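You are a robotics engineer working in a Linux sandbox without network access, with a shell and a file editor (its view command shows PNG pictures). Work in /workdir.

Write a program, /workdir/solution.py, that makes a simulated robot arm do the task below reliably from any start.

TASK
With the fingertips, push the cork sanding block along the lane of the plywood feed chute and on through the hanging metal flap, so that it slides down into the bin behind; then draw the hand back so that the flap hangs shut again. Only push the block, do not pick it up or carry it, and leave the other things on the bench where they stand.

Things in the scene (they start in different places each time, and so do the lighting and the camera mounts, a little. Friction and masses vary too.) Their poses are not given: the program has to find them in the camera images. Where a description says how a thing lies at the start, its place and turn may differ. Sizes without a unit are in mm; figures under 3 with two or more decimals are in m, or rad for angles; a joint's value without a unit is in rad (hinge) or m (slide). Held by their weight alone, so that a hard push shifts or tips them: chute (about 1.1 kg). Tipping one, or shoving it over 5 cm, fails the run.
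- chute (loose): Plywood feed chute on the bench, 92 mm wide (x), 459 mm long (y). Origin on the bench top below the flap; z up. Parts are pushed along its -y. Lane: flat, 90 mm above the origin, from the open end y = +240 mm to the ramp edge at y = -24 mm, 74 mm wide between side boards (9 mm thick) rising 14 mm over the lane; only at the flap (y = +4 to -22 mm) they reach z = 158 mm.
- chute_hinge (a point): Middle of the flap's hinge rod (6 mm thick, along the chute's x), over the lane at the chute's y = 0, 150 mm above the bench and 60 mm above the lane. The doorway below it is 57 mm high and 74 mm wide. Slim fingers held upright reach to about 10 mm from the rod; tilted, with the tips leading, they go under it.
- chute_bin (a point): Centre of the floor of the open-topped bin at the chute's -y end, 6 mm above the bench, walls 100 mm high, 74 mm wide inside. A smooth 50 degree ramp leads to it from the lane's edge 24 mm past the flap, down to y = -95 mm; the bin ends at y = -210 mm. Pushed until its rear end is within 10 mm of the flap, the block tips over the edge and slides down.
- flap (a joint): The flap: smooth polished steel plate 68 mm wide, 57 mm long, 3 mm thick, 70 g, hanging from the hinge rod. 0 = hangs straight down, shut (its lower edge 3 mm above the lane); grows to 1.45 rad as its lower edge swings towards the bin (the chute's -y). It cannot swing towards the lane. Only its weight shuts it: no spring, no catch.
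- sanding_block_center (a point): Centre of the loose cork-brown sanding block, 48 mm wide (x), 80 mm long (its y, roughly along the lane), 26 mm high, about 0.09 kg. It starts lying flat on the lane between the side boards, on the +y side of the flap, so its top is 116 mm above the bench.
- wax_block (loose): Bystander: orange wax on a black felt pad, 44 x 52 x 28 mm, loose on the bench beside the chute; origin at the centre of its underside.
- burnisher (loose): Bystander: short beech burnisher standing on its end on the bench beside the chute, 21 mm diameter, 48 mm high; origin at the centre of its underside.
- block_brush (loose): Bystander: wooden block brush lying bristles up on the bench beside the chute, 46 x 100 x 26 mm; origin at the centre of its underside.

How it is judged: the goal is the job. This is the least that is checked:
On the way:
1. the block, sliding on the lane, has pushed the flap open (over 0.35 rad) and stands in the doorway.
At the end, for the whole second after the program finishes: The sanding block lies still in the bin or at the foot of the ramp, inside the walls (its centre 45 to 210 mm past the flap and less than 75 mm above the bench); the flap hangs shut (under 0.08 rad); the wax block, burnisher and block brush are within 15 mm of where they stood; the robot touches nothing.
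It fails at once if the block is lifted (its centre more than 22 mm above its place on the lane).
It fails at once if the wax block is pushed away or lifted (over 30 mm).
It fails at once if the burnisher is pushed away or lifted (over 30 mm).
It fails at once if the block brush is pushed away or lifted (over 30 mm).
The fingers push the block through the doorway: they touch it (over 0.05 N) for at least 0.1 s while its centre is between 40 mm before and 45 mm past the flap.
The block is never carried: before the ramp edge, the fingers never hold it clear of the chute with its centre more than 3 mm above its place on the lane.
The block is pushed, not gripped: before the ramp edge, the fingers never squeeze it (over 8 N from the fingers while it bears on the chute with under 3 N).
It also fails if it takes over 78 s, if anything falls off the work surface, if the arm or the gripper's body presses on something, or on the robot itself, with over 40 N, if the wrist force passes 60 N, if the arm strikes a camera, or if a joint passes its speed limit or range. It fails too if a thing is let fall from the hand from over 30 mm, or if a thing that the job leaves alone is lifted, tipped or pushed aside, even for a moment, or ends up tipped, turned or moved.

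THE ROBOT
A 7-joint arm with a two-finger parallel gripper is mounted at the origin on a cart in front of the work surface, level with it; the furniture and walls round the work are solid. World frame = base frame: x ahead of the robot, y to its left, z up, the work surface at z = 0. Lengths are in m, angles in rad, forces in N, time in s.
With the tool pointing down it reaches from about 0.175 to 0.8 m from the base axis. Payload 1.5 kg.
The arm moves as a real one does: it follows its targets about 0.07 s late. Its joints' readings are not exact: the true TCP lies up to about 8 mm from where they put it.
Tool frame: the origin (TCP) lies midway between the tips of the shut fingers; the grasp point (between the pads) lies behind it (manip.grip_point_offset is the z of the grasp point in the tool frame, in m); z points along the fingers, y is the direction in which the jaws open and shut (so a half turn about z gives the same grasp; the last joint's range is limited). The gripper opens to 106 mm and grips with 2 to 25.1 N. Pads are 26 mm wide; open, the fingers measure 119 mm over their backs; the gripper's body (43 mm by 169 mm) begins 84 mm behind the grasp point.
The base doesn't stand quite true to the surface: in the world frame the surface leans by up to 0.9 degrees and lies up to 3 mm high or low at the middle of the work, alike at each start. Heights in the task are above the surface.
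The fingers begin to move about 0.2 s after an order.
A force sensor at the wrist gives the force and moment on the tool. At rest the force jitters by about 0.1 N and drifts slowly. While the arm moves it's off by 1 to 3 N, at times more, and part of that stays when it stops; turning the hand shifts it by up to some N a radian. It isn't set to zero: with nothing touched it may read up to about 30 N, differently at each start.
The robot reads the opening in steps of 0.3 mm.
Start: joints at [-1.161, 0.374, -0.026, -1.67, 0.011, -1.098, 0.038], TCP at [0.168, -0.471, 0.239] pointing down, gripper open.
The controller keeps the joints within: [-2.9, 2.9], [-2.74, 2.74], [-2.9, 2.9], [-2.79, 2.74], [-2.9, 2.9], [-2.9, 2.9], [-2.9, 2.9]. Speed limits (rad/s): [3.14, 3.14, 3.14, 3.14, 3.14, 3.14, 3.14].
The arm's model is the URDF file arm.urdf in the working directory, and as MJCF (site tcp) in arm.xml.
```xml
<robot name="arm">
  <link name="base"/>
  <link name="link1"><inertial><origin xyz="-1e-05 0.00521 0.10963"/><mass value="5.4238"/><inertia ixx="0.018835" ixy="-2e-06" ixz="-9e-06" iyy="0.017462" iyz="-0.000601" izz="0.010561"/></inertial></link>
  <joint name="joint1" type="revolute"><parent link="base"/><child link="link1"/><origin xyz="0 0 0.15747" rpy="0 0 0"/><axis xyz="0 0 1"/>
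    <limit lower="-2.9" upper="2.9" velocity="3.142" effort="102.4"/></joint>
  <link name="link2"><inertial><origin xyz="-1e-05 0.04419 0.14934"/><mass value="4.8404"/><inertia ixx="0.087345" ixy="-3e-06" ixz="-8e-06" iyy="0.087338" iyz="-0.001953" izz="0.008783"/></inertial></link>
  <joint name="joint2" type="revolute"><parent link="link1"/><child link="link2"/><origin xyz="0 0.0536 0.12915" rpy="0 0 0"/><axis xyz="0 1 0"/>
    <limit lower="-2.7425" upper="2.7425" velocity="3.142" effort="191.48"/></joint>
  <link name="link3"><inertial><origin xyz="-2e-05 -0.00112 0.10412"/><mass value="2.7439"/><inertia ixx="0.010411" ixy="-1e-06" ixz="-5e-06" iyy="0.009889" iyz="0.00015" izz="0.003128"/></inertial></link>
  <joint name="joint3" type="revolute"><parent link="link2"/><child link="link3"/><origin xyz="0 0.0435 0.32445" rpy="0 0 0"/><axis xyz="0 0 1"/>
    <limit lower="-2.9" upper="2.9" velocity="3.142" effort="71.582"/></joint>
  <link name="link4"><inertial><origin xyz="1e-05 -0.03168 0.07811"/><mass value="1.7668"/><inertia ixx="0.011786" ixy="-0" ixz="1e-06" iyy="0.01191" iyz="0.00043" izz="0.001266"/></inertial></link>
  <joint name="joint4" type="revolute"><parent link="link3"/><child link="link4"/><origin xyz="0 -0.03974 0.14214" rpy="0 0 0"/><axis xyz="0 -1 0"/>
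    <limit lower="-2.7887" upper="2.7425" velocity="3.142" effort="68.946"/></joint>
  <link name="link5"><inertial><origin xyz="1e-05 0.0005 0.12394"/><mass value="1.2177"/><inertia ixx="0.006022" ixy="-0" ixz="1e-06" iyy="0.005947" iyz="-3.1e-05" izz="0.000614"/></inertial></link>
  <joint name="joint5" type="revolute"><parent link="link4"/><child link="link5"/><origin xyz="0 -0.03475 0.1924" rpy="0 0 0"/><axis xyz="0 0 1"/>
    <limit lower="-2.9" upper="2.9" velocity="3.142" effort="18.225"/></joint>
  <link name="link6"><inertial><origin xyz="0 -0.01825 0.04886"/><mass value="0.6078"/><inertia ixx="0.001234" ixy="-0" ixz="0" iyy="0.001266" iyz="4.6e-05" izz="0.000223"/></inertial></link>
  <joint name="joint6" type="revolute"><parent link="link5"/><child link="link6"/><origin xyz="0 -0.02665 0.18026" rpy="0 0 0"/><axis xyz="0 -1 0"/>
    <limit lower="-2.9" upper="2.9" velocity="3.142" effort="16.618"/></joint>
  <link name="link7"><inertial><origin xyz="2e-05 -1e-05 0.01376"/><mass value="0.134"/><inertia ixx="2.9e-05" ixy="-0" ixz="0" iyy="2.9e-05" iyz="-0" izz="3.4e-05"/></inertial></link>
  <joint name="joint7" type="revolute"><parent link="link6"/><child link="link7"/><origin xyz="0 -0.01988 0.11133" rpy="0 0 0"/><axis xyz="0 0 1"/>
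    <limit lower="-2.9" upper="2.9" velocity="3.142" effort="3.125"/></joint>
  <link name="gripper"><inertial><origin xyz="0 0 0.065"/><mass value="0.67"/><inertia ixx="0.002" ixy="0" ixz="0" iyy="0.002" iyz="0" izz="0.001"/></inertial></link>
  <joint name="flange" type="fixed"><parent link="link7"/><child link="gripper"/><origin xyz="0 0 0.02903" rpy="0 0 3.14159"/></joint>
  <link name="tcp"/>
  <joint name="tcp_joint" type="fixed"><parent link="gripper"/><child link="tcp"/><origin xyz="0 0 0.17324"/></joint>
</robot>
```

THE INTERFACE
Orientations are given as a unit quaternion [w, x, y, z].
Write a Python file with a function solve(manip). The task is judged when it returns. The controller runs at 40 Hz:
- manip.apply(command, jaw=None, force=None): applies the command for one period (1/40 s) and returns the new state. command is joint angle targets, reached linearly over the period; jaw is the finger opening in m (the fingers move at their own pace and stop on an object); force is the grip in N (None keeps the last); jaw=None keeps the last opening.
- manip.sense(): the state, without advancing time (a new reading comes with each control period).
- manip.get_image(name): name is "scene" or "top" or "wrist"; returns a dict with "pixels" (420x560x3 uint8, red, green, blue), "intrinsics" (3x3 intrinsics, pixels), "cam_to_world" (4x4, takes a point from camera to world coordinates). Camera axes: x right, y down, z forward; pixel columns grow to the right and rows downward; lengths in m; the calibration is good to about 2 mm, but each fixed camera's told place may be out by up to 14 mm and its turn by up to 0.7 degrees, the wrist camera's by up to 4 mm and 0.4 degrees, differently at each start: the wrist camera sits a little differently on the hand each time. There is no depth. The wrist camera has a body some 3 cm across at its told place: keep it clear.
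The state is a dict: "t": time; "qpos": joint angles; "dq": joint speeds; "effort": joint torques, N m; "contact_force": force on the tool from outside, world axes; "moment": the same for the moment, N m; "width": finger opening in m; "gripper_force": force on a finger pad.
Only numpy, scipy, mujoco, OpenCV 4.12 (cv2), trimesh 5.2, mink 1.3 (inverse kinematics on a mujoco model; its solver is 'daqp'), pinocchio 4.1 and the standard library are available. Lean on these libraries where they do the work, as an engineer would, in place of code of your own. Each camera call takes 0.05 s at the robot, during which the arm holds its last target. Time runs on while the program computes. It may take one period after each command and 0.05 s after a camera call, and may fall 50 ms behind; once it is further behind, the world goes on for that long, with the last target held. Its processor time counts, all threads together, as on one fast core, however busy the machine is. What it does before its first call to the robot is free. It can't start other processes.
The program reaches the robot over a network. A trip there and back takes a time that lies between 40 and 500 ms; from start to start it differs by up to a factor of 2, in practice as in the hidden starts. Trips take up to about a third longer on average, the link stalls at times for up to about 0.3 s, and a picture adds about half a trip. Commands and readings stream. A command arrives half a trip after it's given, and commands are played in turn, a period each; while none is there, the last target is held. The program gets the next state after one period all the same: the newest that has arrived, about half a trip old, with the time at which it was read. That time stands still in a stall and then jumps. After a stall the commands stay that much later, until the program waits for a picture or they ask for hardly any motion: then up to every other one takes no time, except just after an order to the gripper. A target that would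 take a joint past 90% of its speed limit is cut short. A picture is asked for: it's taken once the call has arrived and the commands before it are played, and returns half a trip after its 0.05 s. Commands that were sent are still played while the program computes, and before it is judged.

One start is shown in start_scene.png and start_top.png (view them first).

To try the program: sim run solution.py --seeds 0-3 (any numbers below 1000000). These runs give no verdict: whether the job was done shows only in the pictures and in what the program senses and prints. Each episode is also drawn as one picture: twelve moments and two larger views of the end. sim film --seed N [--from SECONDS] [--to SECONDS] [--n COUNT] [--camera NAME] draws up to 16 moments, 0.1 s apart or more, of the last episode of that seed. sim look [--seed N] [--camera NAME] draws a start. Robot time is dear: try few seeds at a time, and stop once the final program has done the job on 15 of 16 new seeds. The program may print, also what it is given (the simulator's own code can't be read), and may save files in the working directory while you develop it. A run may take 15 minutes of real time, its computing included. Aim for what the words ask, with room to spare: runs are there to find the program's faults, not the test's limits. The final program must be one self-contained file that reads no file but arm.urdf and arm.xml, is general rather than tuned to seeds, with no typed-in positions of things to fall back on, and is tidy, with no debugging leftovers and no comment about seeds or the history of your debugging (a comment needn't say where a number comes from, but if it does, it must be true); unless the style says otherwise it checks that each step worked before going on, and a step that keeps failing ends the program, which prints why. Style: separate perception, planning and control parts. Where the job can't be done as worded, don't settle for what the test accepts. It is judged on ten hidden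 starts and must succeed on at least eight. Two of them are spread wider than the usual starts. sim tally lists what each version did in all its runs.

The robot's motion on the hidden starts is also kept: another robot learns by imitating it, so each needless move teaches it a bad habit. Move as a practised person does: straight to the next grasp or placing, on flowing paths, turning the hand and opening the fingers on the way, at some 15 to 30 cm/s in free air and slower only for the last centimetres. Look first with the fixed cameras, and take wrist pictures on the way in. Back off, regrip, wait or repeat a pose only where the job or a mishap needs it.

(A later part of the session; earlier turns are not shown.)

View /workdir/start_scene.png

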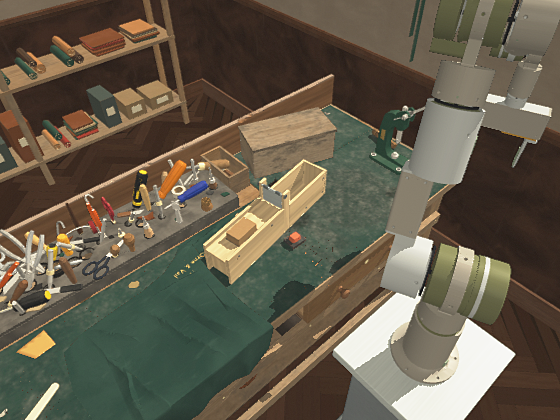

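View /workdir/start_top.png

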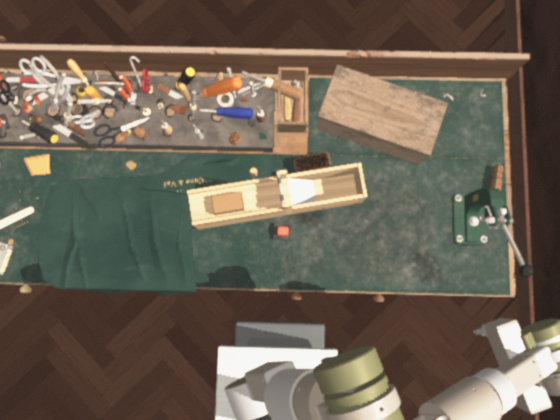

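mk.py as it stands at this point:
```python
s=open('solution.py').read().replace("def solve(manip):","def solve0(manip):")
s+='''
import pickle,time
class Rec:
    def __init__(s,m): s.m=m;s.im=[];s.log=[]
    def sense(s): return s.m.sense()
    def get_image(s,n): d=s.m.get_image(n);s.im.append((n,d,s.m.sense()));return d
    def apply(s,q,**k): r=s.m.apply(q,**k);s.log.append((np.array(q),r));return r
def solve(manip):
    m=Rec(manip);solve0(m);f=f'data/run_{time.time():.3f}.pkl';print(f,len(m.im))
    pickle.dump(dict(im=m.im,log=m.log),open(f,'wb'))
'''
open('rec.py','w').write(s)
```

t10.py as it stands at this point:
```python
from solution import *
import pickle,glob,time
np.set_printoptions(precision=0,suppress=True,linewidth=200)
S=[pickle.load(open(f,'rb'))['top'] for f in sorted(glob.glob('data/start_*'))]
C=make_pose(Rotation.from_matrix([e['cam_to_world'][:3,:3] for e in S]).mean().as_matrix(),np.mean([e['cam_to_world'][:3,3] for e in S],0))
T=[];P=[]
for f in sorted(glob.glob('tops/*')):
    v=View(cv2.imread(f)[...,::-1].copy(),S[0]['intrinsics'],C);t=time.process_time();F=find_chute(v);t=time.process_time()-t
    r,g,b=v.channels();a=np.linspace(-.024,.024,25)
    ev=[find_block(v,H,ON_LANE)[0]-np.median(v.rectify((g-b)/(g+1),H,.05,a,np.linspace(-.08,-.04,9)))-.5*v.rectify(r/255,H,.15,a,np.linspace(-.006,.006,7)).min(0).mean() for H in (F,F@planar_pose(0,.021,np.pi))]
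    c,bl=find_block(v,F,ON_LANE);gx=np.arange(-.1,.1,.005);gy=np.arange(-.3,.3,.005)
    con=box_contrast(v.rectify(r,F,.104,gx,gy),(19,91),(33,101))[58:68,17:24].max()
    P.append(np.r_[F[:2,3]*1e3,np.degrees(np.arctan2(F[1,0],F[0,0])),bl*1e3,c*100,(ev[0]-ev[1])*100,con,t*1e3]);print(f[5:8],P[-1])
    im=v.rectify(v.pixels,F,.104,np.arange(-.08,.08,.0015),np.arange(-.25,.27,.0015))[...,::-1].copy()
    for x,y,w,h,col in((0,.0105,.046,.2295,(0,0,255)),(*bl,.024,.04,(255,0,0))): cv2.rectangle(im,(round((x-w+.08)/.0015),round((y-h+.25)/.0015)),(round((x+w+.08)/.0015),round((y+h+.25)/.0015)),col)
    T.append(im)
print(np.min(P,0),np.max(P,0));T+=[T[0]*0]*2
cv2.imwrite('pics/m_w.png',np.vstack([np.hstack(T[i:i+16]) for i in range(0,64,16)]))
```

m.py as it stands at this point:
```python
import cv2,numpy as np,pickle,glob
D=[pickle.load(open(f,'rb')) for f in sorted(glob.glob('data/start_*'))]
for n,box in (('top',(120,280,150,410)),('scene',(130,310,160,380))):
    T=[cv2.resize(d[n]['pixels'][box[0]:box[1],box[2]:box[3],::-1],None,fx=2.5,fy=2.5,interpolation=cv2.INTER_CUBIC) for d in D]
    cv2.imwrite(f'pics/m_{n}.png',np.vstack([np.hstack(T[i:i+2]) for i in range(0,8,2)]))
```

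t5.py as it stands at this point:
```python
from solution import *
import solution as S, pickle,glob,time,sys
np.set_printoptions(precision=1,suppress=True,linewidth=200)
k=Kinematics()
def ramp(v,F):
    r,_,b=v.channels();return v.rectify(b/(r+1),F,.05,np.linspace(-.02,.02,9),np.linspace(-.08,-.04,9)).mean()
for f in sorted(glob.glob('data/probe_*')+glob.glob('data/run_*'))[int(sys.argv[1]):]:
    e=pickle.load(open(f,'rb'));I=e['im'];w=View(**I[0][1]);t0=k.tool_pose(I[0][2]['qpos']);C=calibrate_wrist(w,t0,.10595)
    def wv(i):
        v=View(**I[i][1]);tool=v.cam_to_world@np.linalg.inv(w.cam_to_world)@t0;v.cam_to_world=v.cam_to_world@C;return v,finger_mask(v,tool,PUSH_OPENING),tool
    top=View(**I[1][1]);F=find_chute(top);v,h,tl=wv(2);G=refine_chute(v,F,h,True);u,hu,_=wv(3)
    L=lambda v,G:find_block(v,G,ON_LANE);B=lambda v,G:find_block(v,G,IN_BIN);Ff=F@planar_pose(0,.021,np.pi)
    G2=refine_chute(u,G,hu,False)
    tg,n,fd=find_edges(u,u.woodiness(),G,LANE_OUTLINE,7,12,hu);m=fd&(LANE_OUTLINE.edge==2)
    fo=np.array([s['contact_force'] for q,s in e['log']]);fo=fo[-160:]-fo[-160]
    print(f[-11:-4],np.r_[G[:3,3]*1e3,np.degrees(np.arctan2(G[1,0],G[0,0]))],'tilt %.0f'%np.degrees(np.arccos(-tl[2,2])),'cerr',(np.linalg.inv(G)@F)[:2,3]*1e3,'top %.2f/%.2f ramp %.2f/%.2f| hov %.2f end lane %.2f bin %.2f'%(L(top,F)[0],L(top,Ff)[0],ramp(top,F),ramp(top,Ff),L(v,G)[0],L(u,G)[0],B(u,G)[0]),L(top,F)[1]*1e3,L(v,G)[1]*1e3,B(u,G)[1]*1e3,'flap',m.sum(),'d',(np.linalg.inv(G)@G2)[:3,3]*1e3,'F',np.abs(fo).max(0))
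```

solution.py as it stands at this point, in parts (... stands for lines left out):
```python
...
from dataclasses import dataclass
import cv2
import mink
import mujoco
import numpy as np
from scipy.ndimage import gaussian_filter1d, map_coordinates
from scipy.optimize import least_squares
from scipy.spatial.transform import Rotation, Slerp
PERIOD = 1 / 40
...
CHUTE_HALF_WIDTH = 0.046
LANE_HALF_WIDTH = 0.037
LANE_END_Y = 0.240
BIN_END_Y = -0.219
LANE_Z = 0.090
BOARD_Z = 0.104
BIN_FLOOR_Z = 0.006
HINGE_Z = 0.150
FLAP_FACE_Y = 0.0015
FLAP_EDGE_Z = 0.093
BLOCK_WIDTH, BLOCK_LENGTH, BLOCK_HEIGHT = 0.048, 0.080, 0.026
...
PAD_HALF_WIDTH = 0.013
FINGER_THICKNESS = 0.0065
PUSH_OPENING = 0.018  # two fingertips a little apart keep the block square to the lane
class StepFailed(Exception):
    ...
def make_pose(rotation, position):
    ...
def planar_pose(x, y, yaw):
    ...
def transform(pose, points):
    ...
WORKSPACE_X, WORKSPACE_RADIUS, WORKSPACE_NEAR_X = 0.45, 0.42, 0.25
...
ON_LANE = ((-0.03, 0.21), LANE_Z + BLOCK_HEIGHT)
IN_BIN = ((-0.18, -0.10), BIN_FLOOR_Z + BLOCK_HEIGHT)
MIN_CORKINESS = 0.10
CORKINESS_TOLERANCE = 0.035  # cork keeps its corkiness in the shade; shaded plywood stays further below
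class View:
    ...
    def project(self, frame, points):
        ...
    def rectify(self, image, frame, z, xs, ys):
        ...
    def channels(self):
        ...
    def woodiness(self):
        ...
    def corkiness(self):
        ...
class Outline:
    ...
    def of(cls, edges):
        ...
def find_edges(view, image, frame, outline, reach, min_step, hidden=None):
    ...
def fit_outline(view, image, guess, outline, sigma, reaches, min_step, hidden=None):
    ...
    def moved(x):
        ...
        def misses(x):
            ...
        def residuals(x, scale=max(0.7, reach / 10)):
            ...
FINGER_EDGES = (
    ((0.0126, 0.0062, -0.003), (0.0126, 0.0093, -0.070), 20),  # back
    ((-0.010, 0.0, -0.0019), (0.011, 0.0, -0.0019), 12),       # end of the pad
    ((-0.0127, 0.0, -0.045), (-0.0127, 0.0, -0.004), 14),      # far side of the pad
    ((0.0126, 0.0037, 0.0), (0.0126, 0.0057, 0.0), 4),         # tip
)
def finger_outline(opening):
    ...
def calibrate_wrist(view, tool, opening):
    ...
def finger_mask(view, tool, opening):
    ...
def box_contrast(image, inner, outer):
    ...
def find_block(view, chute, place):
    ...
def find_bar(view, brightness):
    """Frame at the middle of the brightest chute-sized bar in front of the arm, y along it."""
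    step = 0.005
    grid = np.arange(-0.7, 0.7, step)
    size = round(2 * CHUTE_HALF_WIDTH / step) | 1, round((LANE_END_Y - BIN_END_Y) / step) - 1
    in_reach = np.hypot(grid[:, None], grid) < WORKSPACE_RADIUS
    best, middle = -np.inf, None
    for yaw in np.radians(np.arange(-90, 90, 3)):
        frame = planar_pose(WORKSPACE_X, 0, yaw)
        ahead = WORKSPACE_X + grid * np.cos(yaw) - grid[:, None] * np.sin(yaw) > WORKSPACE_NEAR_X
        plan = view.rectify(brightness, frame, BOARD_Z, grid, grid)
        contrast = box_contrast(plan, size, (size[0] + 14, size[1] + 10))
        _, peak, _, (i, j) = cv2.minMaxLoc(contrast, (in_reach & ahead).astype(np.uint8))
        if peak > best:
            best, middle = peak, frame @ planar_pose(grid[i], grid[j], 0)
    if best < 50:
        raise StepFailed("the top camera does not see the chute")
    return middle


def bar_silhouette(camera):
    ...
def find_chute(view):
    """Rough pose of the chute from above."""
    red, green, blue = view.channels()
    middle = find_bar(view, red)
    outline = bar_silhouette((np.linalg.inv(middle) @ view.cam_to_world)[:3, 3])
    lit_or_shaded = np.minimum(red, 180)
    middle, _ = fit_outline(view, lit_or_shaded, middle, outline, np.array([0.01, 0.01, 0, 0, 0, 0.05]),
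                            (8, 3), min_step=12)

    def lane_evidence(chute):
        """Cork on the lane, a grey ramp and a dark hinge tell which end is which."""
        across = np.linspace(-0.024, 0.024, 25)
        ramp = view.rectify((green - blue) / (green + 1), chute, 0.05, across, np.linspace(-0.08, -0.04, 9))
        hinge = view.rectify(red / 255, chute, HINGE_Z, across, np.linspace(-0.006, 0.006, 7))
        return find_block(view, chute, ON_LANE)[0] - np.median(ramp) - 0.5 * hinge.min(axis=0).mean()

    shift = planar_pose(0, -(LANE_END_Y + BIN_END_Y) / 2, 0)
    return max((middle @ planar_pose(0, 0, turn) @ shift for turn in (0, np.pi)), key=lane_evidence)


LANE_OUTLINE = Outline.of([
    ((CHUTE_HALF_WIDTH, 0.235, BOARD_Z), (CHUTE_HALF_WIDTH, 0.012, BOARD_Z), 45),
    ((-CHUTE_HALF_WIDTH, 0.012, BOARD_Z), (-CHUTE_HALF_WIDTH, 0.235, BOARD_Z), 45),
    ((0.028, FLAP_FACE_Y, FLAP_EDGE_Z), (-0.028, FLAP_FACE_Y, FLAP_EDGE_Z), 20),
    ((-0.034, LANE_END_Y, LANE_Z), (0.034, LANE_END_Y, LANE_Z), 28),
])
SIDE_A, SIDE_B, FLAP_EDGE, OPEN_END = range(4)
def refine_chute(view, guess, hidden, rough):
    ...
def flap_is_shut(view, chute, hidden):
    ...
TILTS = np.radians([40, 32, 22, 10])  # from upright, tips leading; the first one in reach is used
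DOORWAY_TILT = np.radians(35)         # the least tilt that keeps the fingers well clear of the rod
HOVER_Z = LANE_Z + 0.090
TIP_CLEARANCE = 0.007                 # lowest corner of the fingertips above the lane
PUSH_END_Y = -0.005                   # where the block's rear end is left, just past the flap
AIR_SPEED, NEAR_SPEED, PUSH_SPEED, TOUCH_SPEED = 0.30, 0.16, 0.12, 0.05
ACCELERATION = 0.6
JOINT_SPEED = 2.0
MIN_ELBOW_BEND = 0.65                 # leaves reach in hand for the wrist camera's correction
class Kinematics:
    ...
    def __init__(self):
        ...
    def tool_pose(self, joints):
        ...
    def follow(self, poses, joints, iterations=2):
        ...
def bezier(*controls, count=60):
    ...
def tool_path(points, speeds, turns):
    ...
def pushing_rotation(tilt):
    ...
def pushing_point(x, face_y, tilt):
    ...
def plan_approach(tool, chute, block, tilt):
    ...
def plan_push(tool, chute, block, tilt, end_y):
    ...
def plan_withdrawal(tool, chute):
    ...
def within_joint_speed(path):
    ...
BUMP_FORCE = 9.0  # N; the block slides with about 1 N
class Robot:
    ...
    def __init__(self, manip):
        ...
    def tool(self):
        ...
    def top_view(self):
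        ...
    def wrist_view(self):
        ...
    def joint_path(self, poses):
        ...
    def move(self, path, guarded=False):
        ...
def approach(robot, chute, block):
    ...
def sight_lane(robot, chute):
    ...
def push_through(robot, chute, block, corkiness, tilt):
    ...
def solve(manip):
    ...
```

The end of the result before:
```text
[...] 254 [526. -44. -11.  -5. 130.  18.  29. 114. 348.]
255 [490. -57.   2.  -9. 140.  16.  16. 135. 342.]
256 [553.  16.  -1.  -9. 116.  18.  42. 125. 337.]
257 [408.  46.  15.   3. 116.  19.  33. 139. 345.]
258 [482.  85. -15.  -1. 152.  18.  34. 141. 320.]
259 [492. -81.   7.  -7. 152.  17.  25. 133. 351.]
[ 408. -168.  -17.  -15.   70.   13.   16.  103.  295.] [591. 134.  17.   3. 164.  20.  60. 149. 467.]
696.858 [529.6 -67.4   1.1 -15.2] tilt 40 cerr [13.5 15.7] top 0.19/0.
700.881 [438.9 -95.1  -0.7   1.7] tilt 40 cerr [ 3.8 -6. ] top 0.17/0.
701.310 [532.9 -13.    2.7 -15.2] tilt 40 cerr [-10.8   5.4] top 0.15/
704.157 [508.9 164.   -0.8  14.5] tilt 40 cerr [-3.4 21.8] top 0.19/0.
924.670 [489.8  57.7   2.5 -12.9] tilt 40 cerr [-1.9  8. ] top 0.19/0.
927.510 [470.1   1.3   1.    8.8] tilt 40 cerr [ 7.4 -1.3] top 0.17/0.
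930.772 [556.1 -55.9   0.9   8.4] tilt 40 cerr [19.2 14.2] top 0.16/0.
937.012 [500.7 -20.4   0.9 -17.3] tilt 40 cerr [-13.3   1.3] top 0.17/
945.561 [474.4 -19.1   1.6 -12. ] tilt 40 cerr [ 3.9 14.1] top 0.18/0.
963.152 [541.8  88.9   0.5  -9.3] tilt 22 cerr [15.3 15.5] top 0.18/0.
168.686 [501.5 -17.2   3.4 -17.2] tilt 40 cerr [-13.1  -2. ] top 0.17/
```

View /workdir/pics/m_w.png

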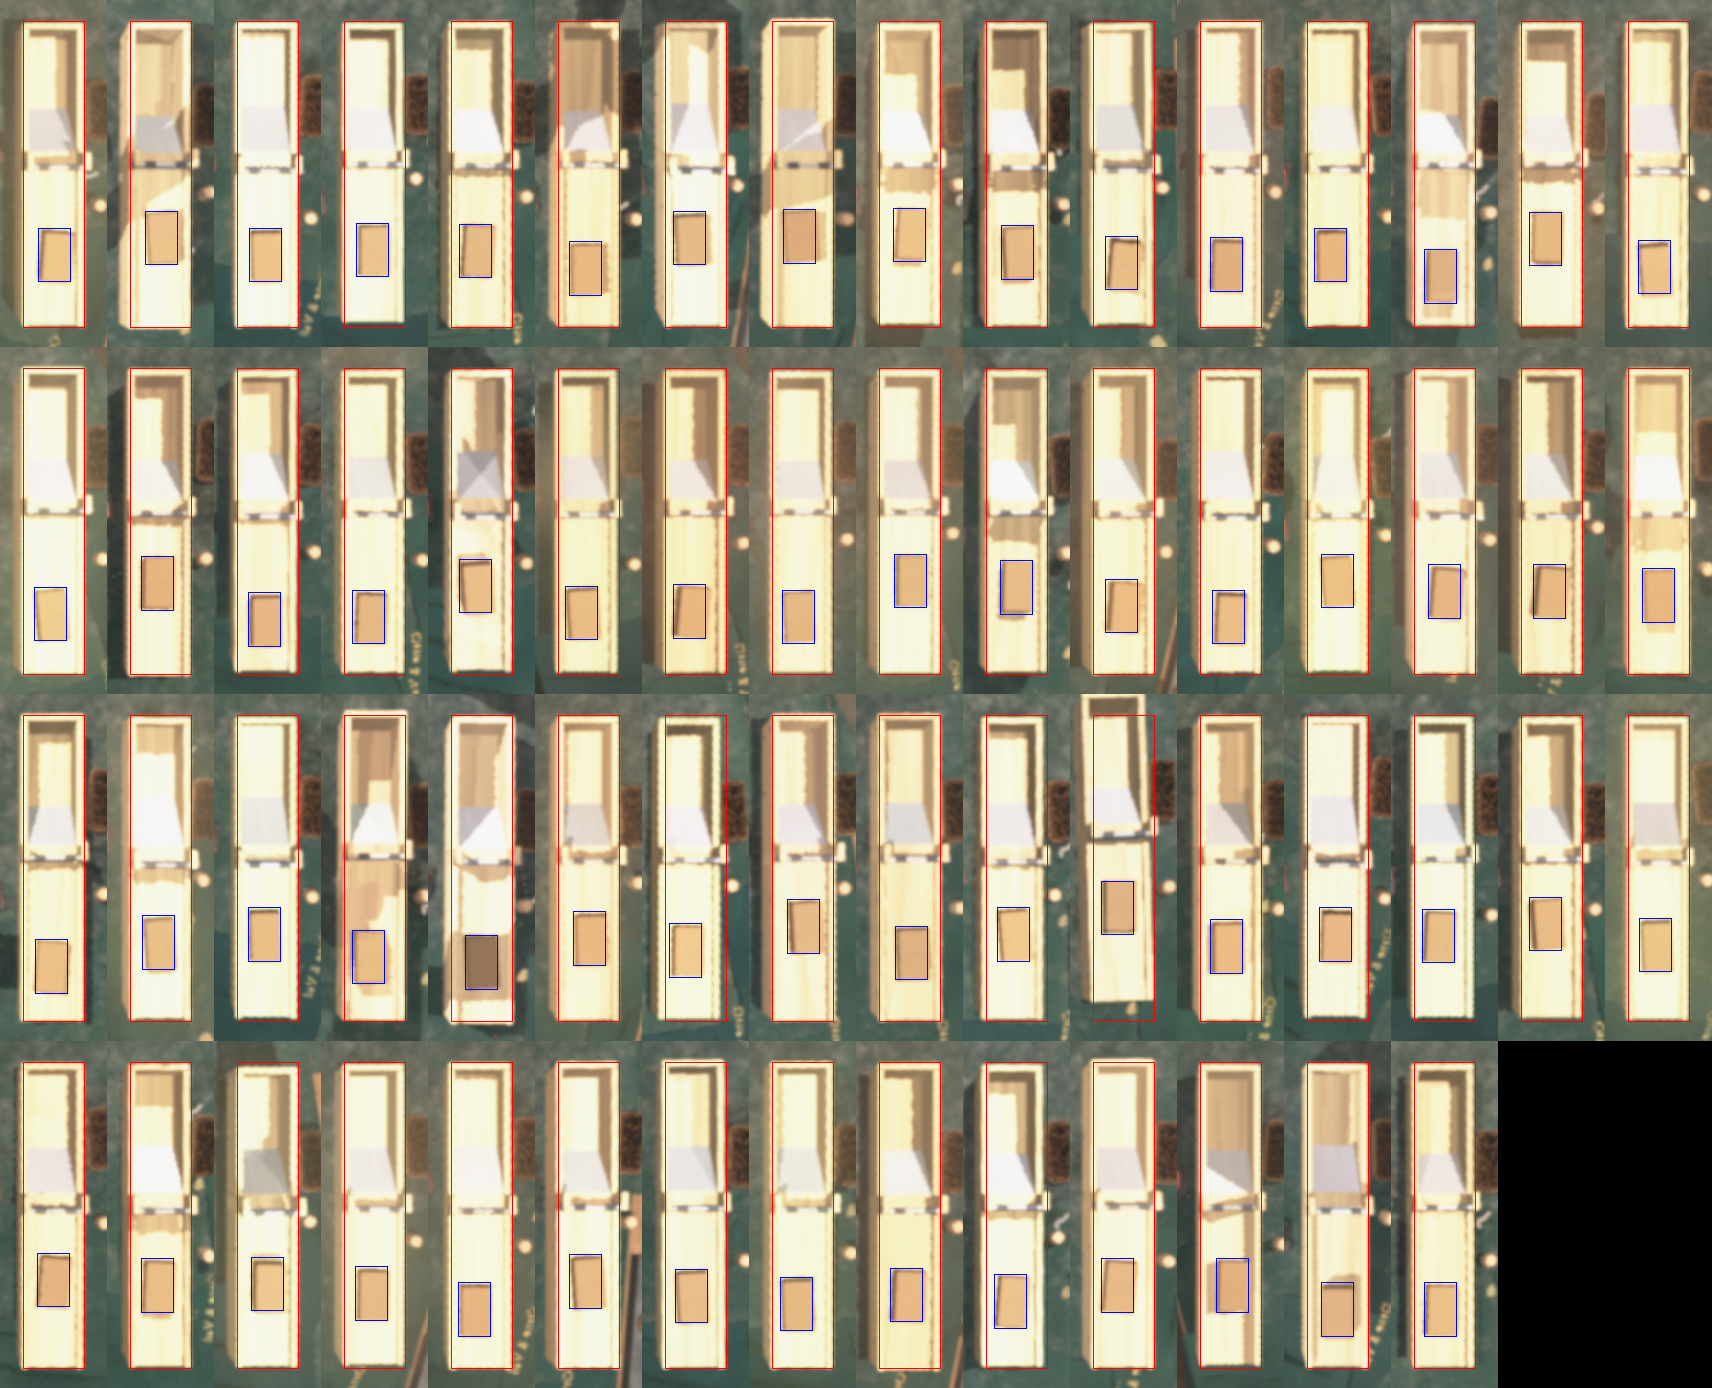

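```bash
cd /workdir; python - <<'E'
s=open('solution.py').read()
s=s.replace('''    middle = find_bar(view, red)
''','''    plywood = np.minimum(red, 170) + np.clip(red - blue, 0, 50)  # about as high in the shade as in glare
    middle = find_bar(view, plywood)
''').replace('''    lit_or_shaded = np.minimum(red, 180)
    middle, _ = fit_outline(view, lit_or_shaded, middle, outline, np.array([0.01, 0.01, 0, 0, 0, 0.05]),
                            (8, 3), min_step=12)
''','''    middle, _ = fit_outline(view, plywood, middle, outline, np.array([0.015, 0.015, 0, 0, 0, 0.05]),
                            (12, 4), min_step=12)
''').replace("    step = 0.005\n    grid = np.arange(-0.7, 0.7, step)","    step = 0.007\n    grid = np.arange(-0.7, 0.7, step)").replace("round((LANE_END_Y - BIN_END_Y) / step) - 1","round((LANE_END_Y - BIN_END_Y) / step) - 1 | 1").replace("(size[0] + 14, size[1] + 10)","(size[0] + 10, size[1] + 8)")
s=s.replace("    size = round(2 * CHUTE_HALF_WIDTH / step) | 1, round((LANE_END_Y - BIN_END_Y) / step) - 1 | 1","    size = [2 * int(half / step) + 1 for half in (CHUTE_HALF_WIDTH, (LANE_END_Y - BIN_END_Y) / 2)]")
open('solution.py','w').write(s)
E
for s in $(seq 260 293); do p=$(sim look --seed $s --camera top | sed 's/picture: //'); mv $p tops/$s.png; done
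sed -i 's/T+=\[T\[0\]\*0\]\*2/pass/; s/T\[i:i+16\]) for i in range(0,64,16)/T[i:i+20]+[T[0]*0]*(20-len(T[i:i+20]))) for i in range(0,96,20)/; s/v.rectify(r,F,.104,gx,gy)/v.rectify(np.minimum(r,170)+np.clip(r-b,0,50),F,.104,gx,gy)/' t10.py; python t10.py | tail -1; python t5.py 0 | cut -c1-70
```

View /workdir/pics/m_w.png

```text
213 [461. 101.  -4.  -7. 150.  17.  31.  88. 112.]
696.858 [529.6 -67.4   1.1 -15.2] tilt 40 cerr [13.6 10.9] top 0.19/0.
700.881 [438.9 -95.1  -0.7   1.7] tilt 40 cerr [ 3.4 -5.7] top 0.17/0.
701.310 [532.9 -13.    2.7 -15.2] tilt 40 cerr [-10.8   5.1] top 0.15/
704.157 [508.9 164.   -0.8  14.5] tilt 40 cerr [-3.4 21.7] top 0.19/0.
924.670 [489.8  57.7   2.5 -12.9] tilt 40 cerr [-2.5  7.9] top 0.19/0.
927.510 [470.1   1.3   1.    8.8] tilt 40 cerr [ 4.2 -1.3] top 0.17/0.
930.772 [556.1 -55.9   0.9   8.4] tilt 40 cerr [19.2 14.5] top 0.16/0.
937.012 [500.7 -20.4   0.9 -17.3] tilt 40 cerr [-13.4   1.1] top 0.17/
945.561 [474.4 -19.1   1.6 -12. ] tilt 40 cerr [ 1.6 14. ] top 0.18/0.
963.152 [541.8  88.9   0.5  -9.3] tilt 22 cerr [15.1 15.8] top 0.18/0.
168.686 [501.5 -17.2   3.4 -17.2] tilt 40 cerr [-13.2  -2.2] top 0.17/
Traceback (most recent call last):
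  File "/workdir/t10.py", line 8, in <module>
    v=View(cv2.imread(f)[...,::-1].copy(),S[0]['intrinsics'],C);t=time.process_time();F=find_chute(v);t=time.process_time()-t
                                                                                        ~~~~~~~~~~^^^
  File "/workdir/solution.py", line 265, in find_chute
    middle = find_bar(view, plywood)
  File "/workdir/solution.py", line 246, in find_bar
    raise StepFailed("the top camera does not see the chute")
solution.StepFailed: the top camera does not see the chute
```

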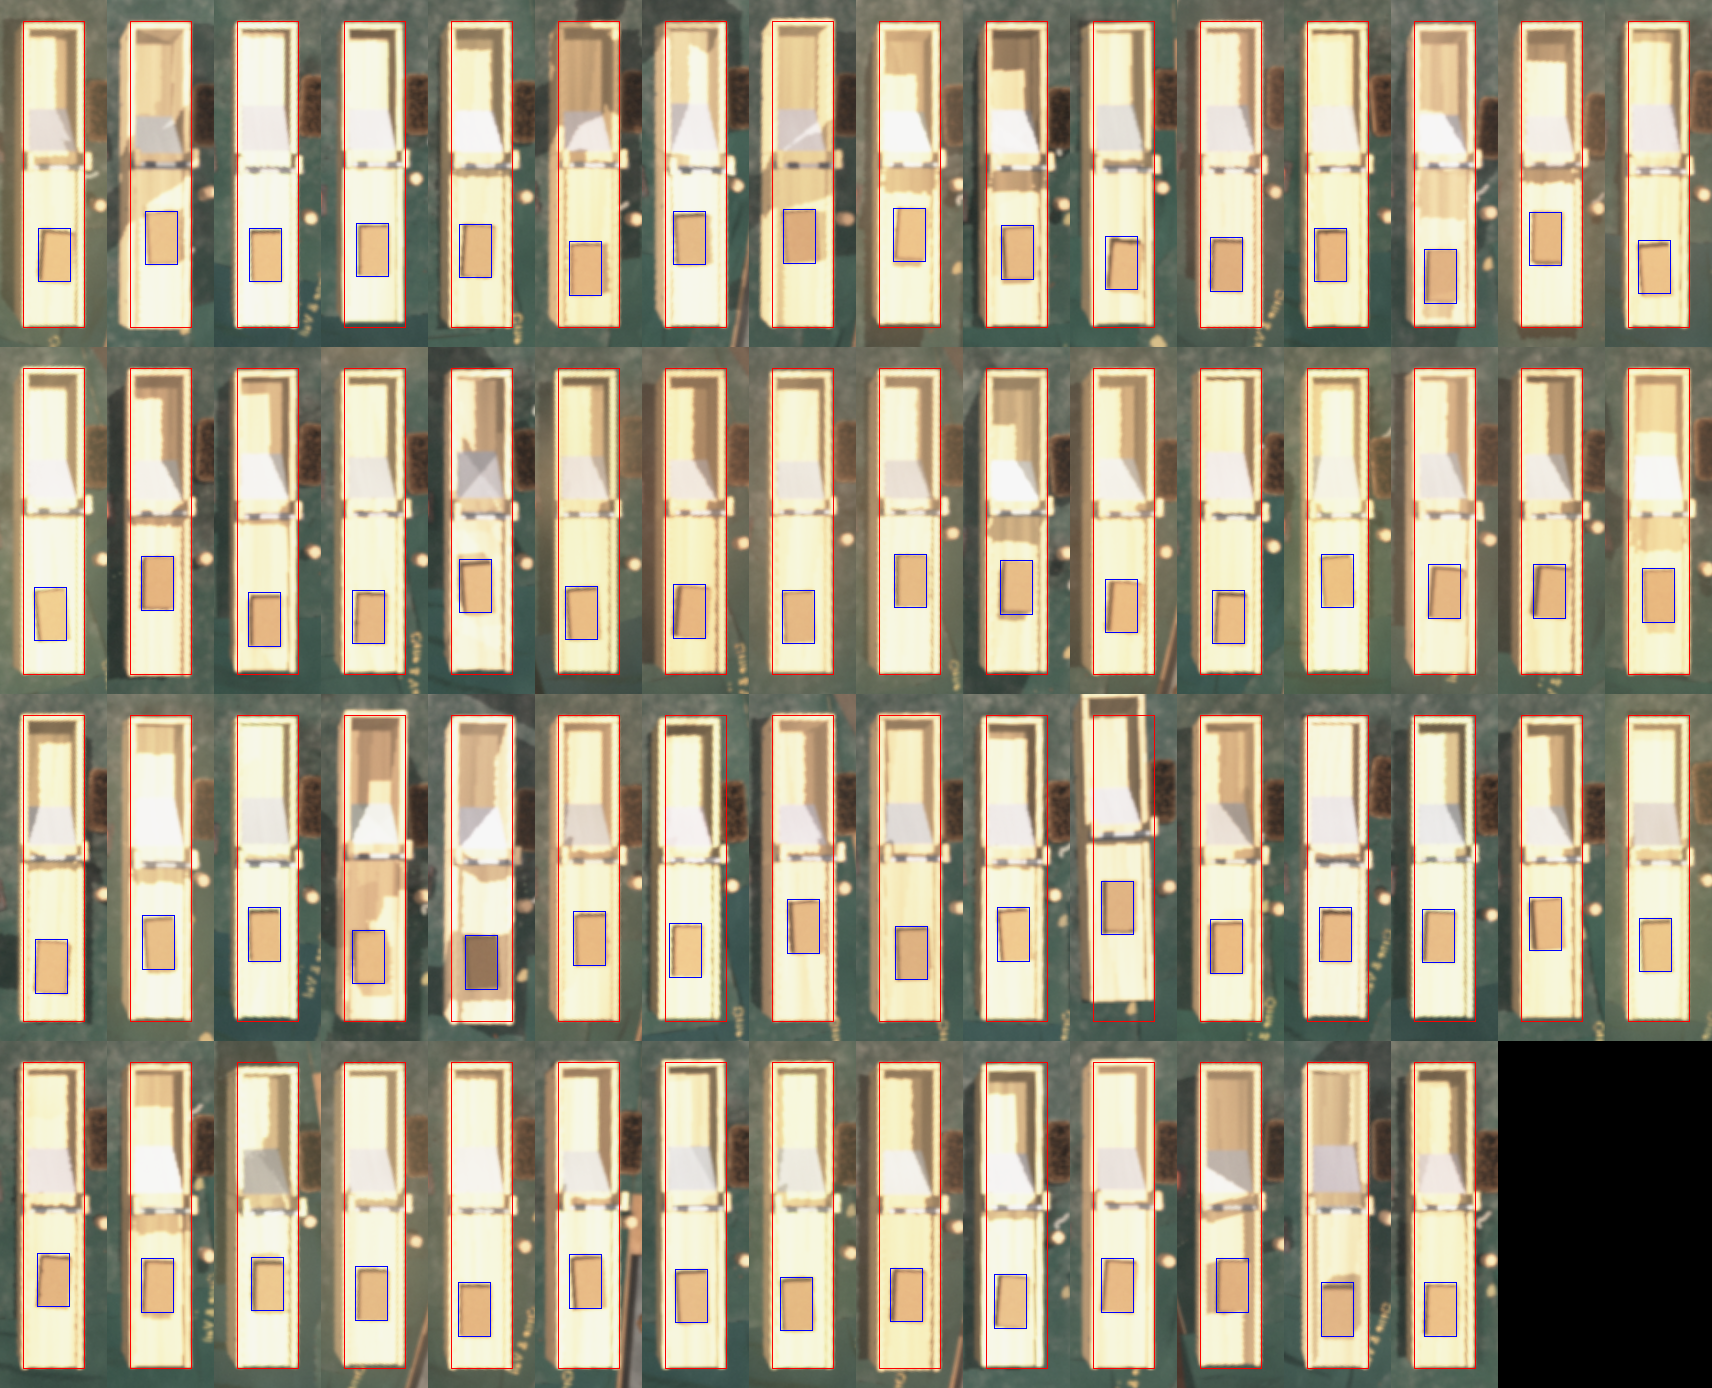

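```bash
cd /workdir; python - <<'E'
s=open('solution.py').read()
s=s.replace('''    plywood = np.minimum(red, 170) + np.clip(red - blue, 0, 50)  # about as high in the shade as in glare
    middle = find_bar(view, plywood)
''','''    middle = find_bar(view, red)
    plywood = np.minimum(red, 200) + np.clip(red - blue, 0, 50)  # high in the shade as well as in glare
''').replace("(12, 4), min_step=12","(16, 8, 4), min_step=12")
open('solution.py','w').write(s)
E
sed -i 's/np.minimum(r,170)+np.clip(r-b,0,50)/r/' t10.py; python t10.py | tail -1; python t5.py 0 | cut -c1-70
```

View /workdir/pics/m_w.png

```text
[ 408. -197.  -19.  -11.   94.   13.   12.  104.   99.] [590. 146.  17.   3. 166.  21.  60. 152. 249.]
696.858 [529.6 -67.4   1.1 -15.2] tilt 40 cerr [13.5 15.7] top 0.19/0.
700.881 [438.9 -95.1  -0.7   1.7] tilt 40 cerr [ 3.6 -6.2] top 0.17/0.
701.310 [532.9 -13.    2.7 -15.2] tilt 40 cerr [-11.1   5.5] top 0.15/
704.157 [508.9 164.   -0.8  14.5] tilt 40 cerr [-3.6 21.7] top 0.19/0.
924.670 [489.8  57.7   2.5 -12.9] tilt 40 cerr [-1.9  8.1] top 0.19/0.
927.510 [470.1   1.3   1.    8.8] tilt 40 cerr [ 5.9 -1.7] top 0.17/0.
930.772 [556.1 -55.9   0.9   8.4] tilt 40 cerr [19.  14.2] top 0.16/0.
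937.012 [500.7 -20.4   0.9 -17.3] tilt 40 cerr [-13.5   1.2] top 0.17/
945.561 [474.4 -19.1   1.6 -12. ] tilt 40 cerr [ 2.4 14. ] top 0.18/0.
963.152 [541.8  88.9   0.5  -9.3] tilt 22 cerr [15.1 15.3] top 0.18/0.
168.686 [501.5 -17.2   3.4 -17.2] tilt 40 cerr [-13.3  -2.1] top 0.17/
```

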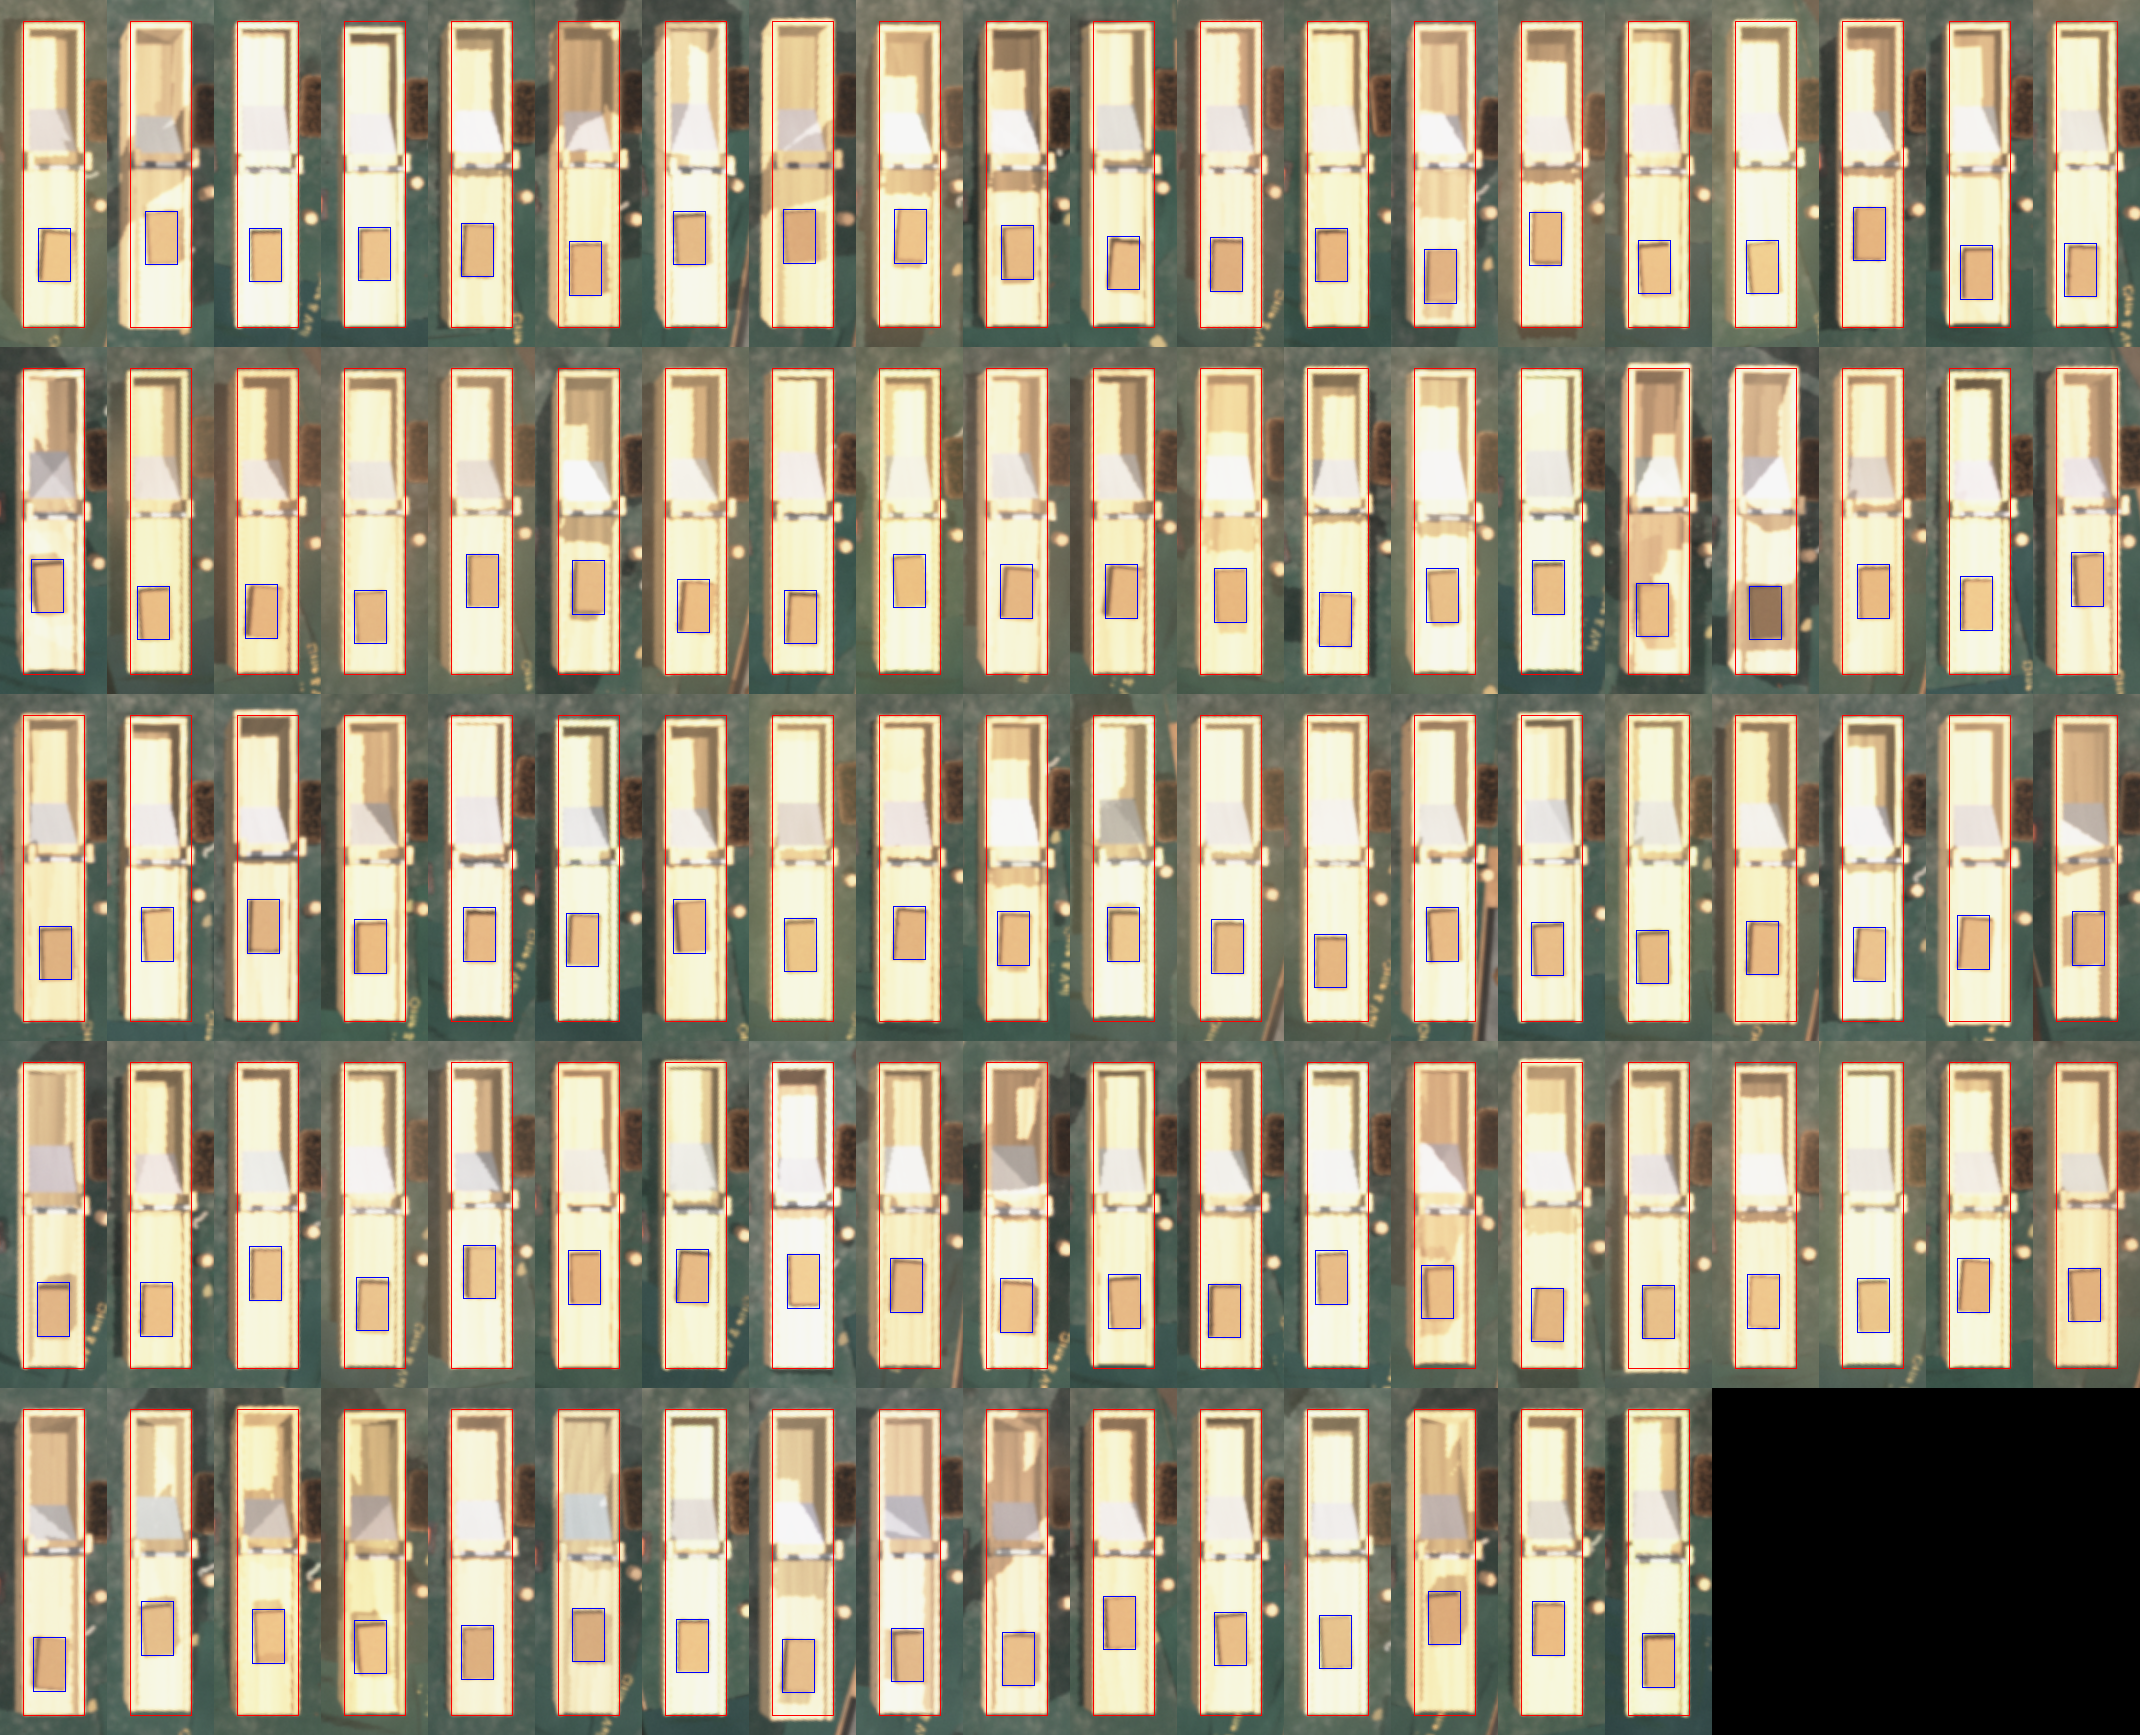

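```bash
cd /workdir; mkdir -p wr; for s in $(seq 200 239); do p=$(sim look --seed $s --camera wrist | sed 's/picture: //'); mv $p wr/$s.png; done
python mk.py; sim run rec.py --seeds 100,106,234,208,265,214 | grep -v drawn
cat > t11.py <<'E'
from solution import *
import pickle,glob
np.set_printoptions(precision=1,suppress=True,linewidth=200)
k=Kinematics();e=pickle.load(open(sorted(glob.glob('data/start_*'))[0],'rb'));tool=k.tool_pose(e['state']['qpos']);A=[]
for f in sorted(glob.glob('wr/*')):
    v=View(cv2.imread(f)[...,::-1].copy(),e['wrist']['intrinsics'],e['wrist']['cam_to_world']);o=finger_outline(.10595)
    T,on=fit_outline(v,v.channels()[2],tool,o,np.repeat([.003,.002],3),(14,5,3),12);A.append(np.r_[(np.linalg.inv(tool)@T)[:3,3]*1e3,on.mean()*100])
A=np.array(A);print('cal mean',A.mean(0),'min',A.min(0),'max',A.max(0),'max norm',np.linalg.norm(A[:,:3],axis=1).max())
rng=np.random.default_rng(0)
for f in sorted(glob.glob('data/probe_*')+glob.glob('data/run_*')):
    I=pickle.load(open(f,'rb'))['im'];w=View(**I[0][1]);t0=k.tool_pose(I[0][2]['qpos']);C=calibrate_wrist(w,t0,.10595)
    v=View(**I[2][1]);tl=v.cam_to_world@np.linalg.inv(w.cam_to_world)@t0;v.cam_to_world=v.cam_to_world@C;h=finger_mask(v,tl,PUSH_OPENING)
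    G=refine_chute(v,find_chute(View(**I[1][1])),h,True);G0=planar_pose(*G[:2,3],np.arctan2(G[1,0],G[0,0]));E=[];n=0
    for i in range(25):
        H=refine_chute(v,G0@planar_pose(*rng.uniform(-1,1,3)*[.028,.03,.04]),h,True)
        if H is None:n+=1
        else:E.append(np.abs(transform(np.linalg.inv(G)@H,[[0,0,.09],[0,.2,.09]])-[[0,0,.09],[0,.2,.09]]).max(0)*1e3)
    print(f[-11:],'none',n,'max dev',np.max(E,0))
E
python t11.py; python t5.py 11
```

```text
seed 100: ran (11.07 s, 0.1 s of it while the program computed)
  peaks (forces smoothed over 0.04 s; joint_speed as a share of its limit): {'wrist_N': 5.53, 'joint_speed': 0.52}
  printed:
    Done: the block is in the bin and the flap hangs shut.
    data/run_1799219277.930.pkl 4
seed 106: ran (10.75 s, 0.15 s of it while the program computed)
  peaks (forces smoothed over 0.04 s; joint_speed as a share of its limit): {'wrist_N': 4.51, 'joint_speed': 0.55}
  printed:
    Done: the block is in the bin and the flap hangs shut.
    data/run_1799219273.709.pkl 4
seed 234: ran (11.52 s, 0.13 s of it while the program computed)
  peaks (forces smoothed over 0.04 s; joint_speed as a share of its limit): {'wrist_N': 4.67, 'joint_speed': 0.54}
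  printed:
    Done: the block is in the bin and the flap hangs shut.
    data/run_1799219271.433.pkl 4
seed 208: ran (12.85 s, 0.13 s of it while the program computed)
  peaks (forces smoothed over 0.04 s; joint_speed as a share of its limit): {'wrist_N': 2.88, 'joint_speed': 0.48}
  printed:
    Done: the block is in the bin and the flap hangs shut.
    data/run_1799219275.913.pkl 4
seed 265: ran (10.57 s, 0.1 s of it while the program computed)
  peaks (forces smoothed over 0.04 s; joint_speed as a share of its limit): {'wrist_N': 1.86, 'joint_speed': 0.54}
  printed:
    Done: the block is in the bin and the flap hangs shut.
    data/run_1799219293.859.pkl 4
seed 214: ran (10.83 s, 0.08 s of it while the program computed)
  peaks (forces smoothed over 0.04 s; joint_speed as a share of its limit): {'wrist_N': 2.65, 'joint_speed': 0.52}
  printed:
    Done: the block is in the bin and the flap hangs shut.
    data/run_1799219295.469.pkl 4
6 run
cal mean [-1.   0.5  0.5 95.3] min [-4.4 -2.7 -2.7 85. ] max [ 2.5  3.2  4.6 99. ] max norm 5.211293393007142
696.858.pkl none 0 max dev [0. 0. 0.]
700.881.pkl none 0 max dev [0.  0.  0.3]
701.310.pkl none 0 max dev [0. 0. 0.]
704.157.pkl none 0 max dev [0.1 4.5 0.7]
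924.670.pkl none 0 max dev [0. 0. 0.]
927.510.pkl none 0 max dev [0. 0. 0.]
930.772.pkl none 0 max dev [0. 0. 0.]
937.012.pkl none 0 max dev [0.1 0.6 0.4]
945.561.pkl none 0 max dev [0. 0. 0.]
963.152.pkl none 0 max dev [0. 0. 0.]
168.686.pkl none 0 max dev [0. 0. 0.]
271.433.pkl none 0 max dev [0. 0. 0.]
273.709.pkl none 0 max dev [ 4.6 53.8 21.7]
275.913.pkl none 0 max dev [0.1 3.9 1. ]
277.930.pkl none 0 max dev [0. 0. 0.]
293.859.pkl none 0 max dev [0. 0. 0.]
295.469.pkl none 0 max dev [0.  0.1 0.1]
271.433 [480.  -98.7   2.1  -8.1] tilt 40 cerr [5.9 0.4] top 0.19/0.15 ramp 0.98/0.90| hov 0.20 end lane 0.14 bin 0.18 [ -1. 148.] [ -1. 152.] [   3. -156.] flap 20 d [ 1.4  1.3 -0.4] F [1.1 1.5 1.4]
273.709 [ 516.3 -179.2    3.1   -2.3] tilt 40 cerr [ 0.3 -0. ] top 0.16/0.13 ramp 0.92/0.64| hov 0.19 end lane 0.16 bin 0.20 [  1. 104.] [  7. 110.] [   1. -160.] flap 20 d [ 0.7 -0.4 -1.8] F [3.4 5.4 3.2]
275.913 [568.5 120.4   1.4   0.6] tilt 40 cerr [1.7 1.7] top 0.18/0.09 ramp 0.95/0.85| hov 0.21 end lane 0.12 bin 0.21 [ -1. 146.] [  5. 152.] [  -5. -142.] flap 20 d [ 1.7 -1.9 -0.9] F [0.9 1.2 1.2]
277.930 [502.6 -43.3   1.4 -16.8] tilt 40 cerr [  2.5 -16.9] top 0.15/0.14 ramp 0.92/0.84| hov 0.22 end lane 0.16 bin 0.22 [ -1. 134.] [  5. 138.] [  -1. -140.] flap 20 d [ 1.1 -1.4 -0.7] F [1.2 1.4 1.2]
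293.859 [ 527.4 -140.6    3.5    6.4] tilt 40 cerr [15.3  9.6] top 0.13/0.09 ramp 0.99/0.69| hov 0.21 end lane 0.15 bin 0.21 [ -1. 108.] [  3. 112.] [  -1. -150.] flap 20 d [ 1.2 -2.  -2.6] F [1.1 2.2 2. ]
295.469 [552.4 -35.9   0.7  12.7] tilt 40 cerr [-1.7  2.2] top 0.13/0.09 ramp 0.97/0.93| hov 0.23 end lane 0.16 bin 0.23 [ -7. 150.] [ -1. 158.] [   1. -146.] flap 20 d [1.6 1.4 0.2] F [1.4 3.  1.7]
```

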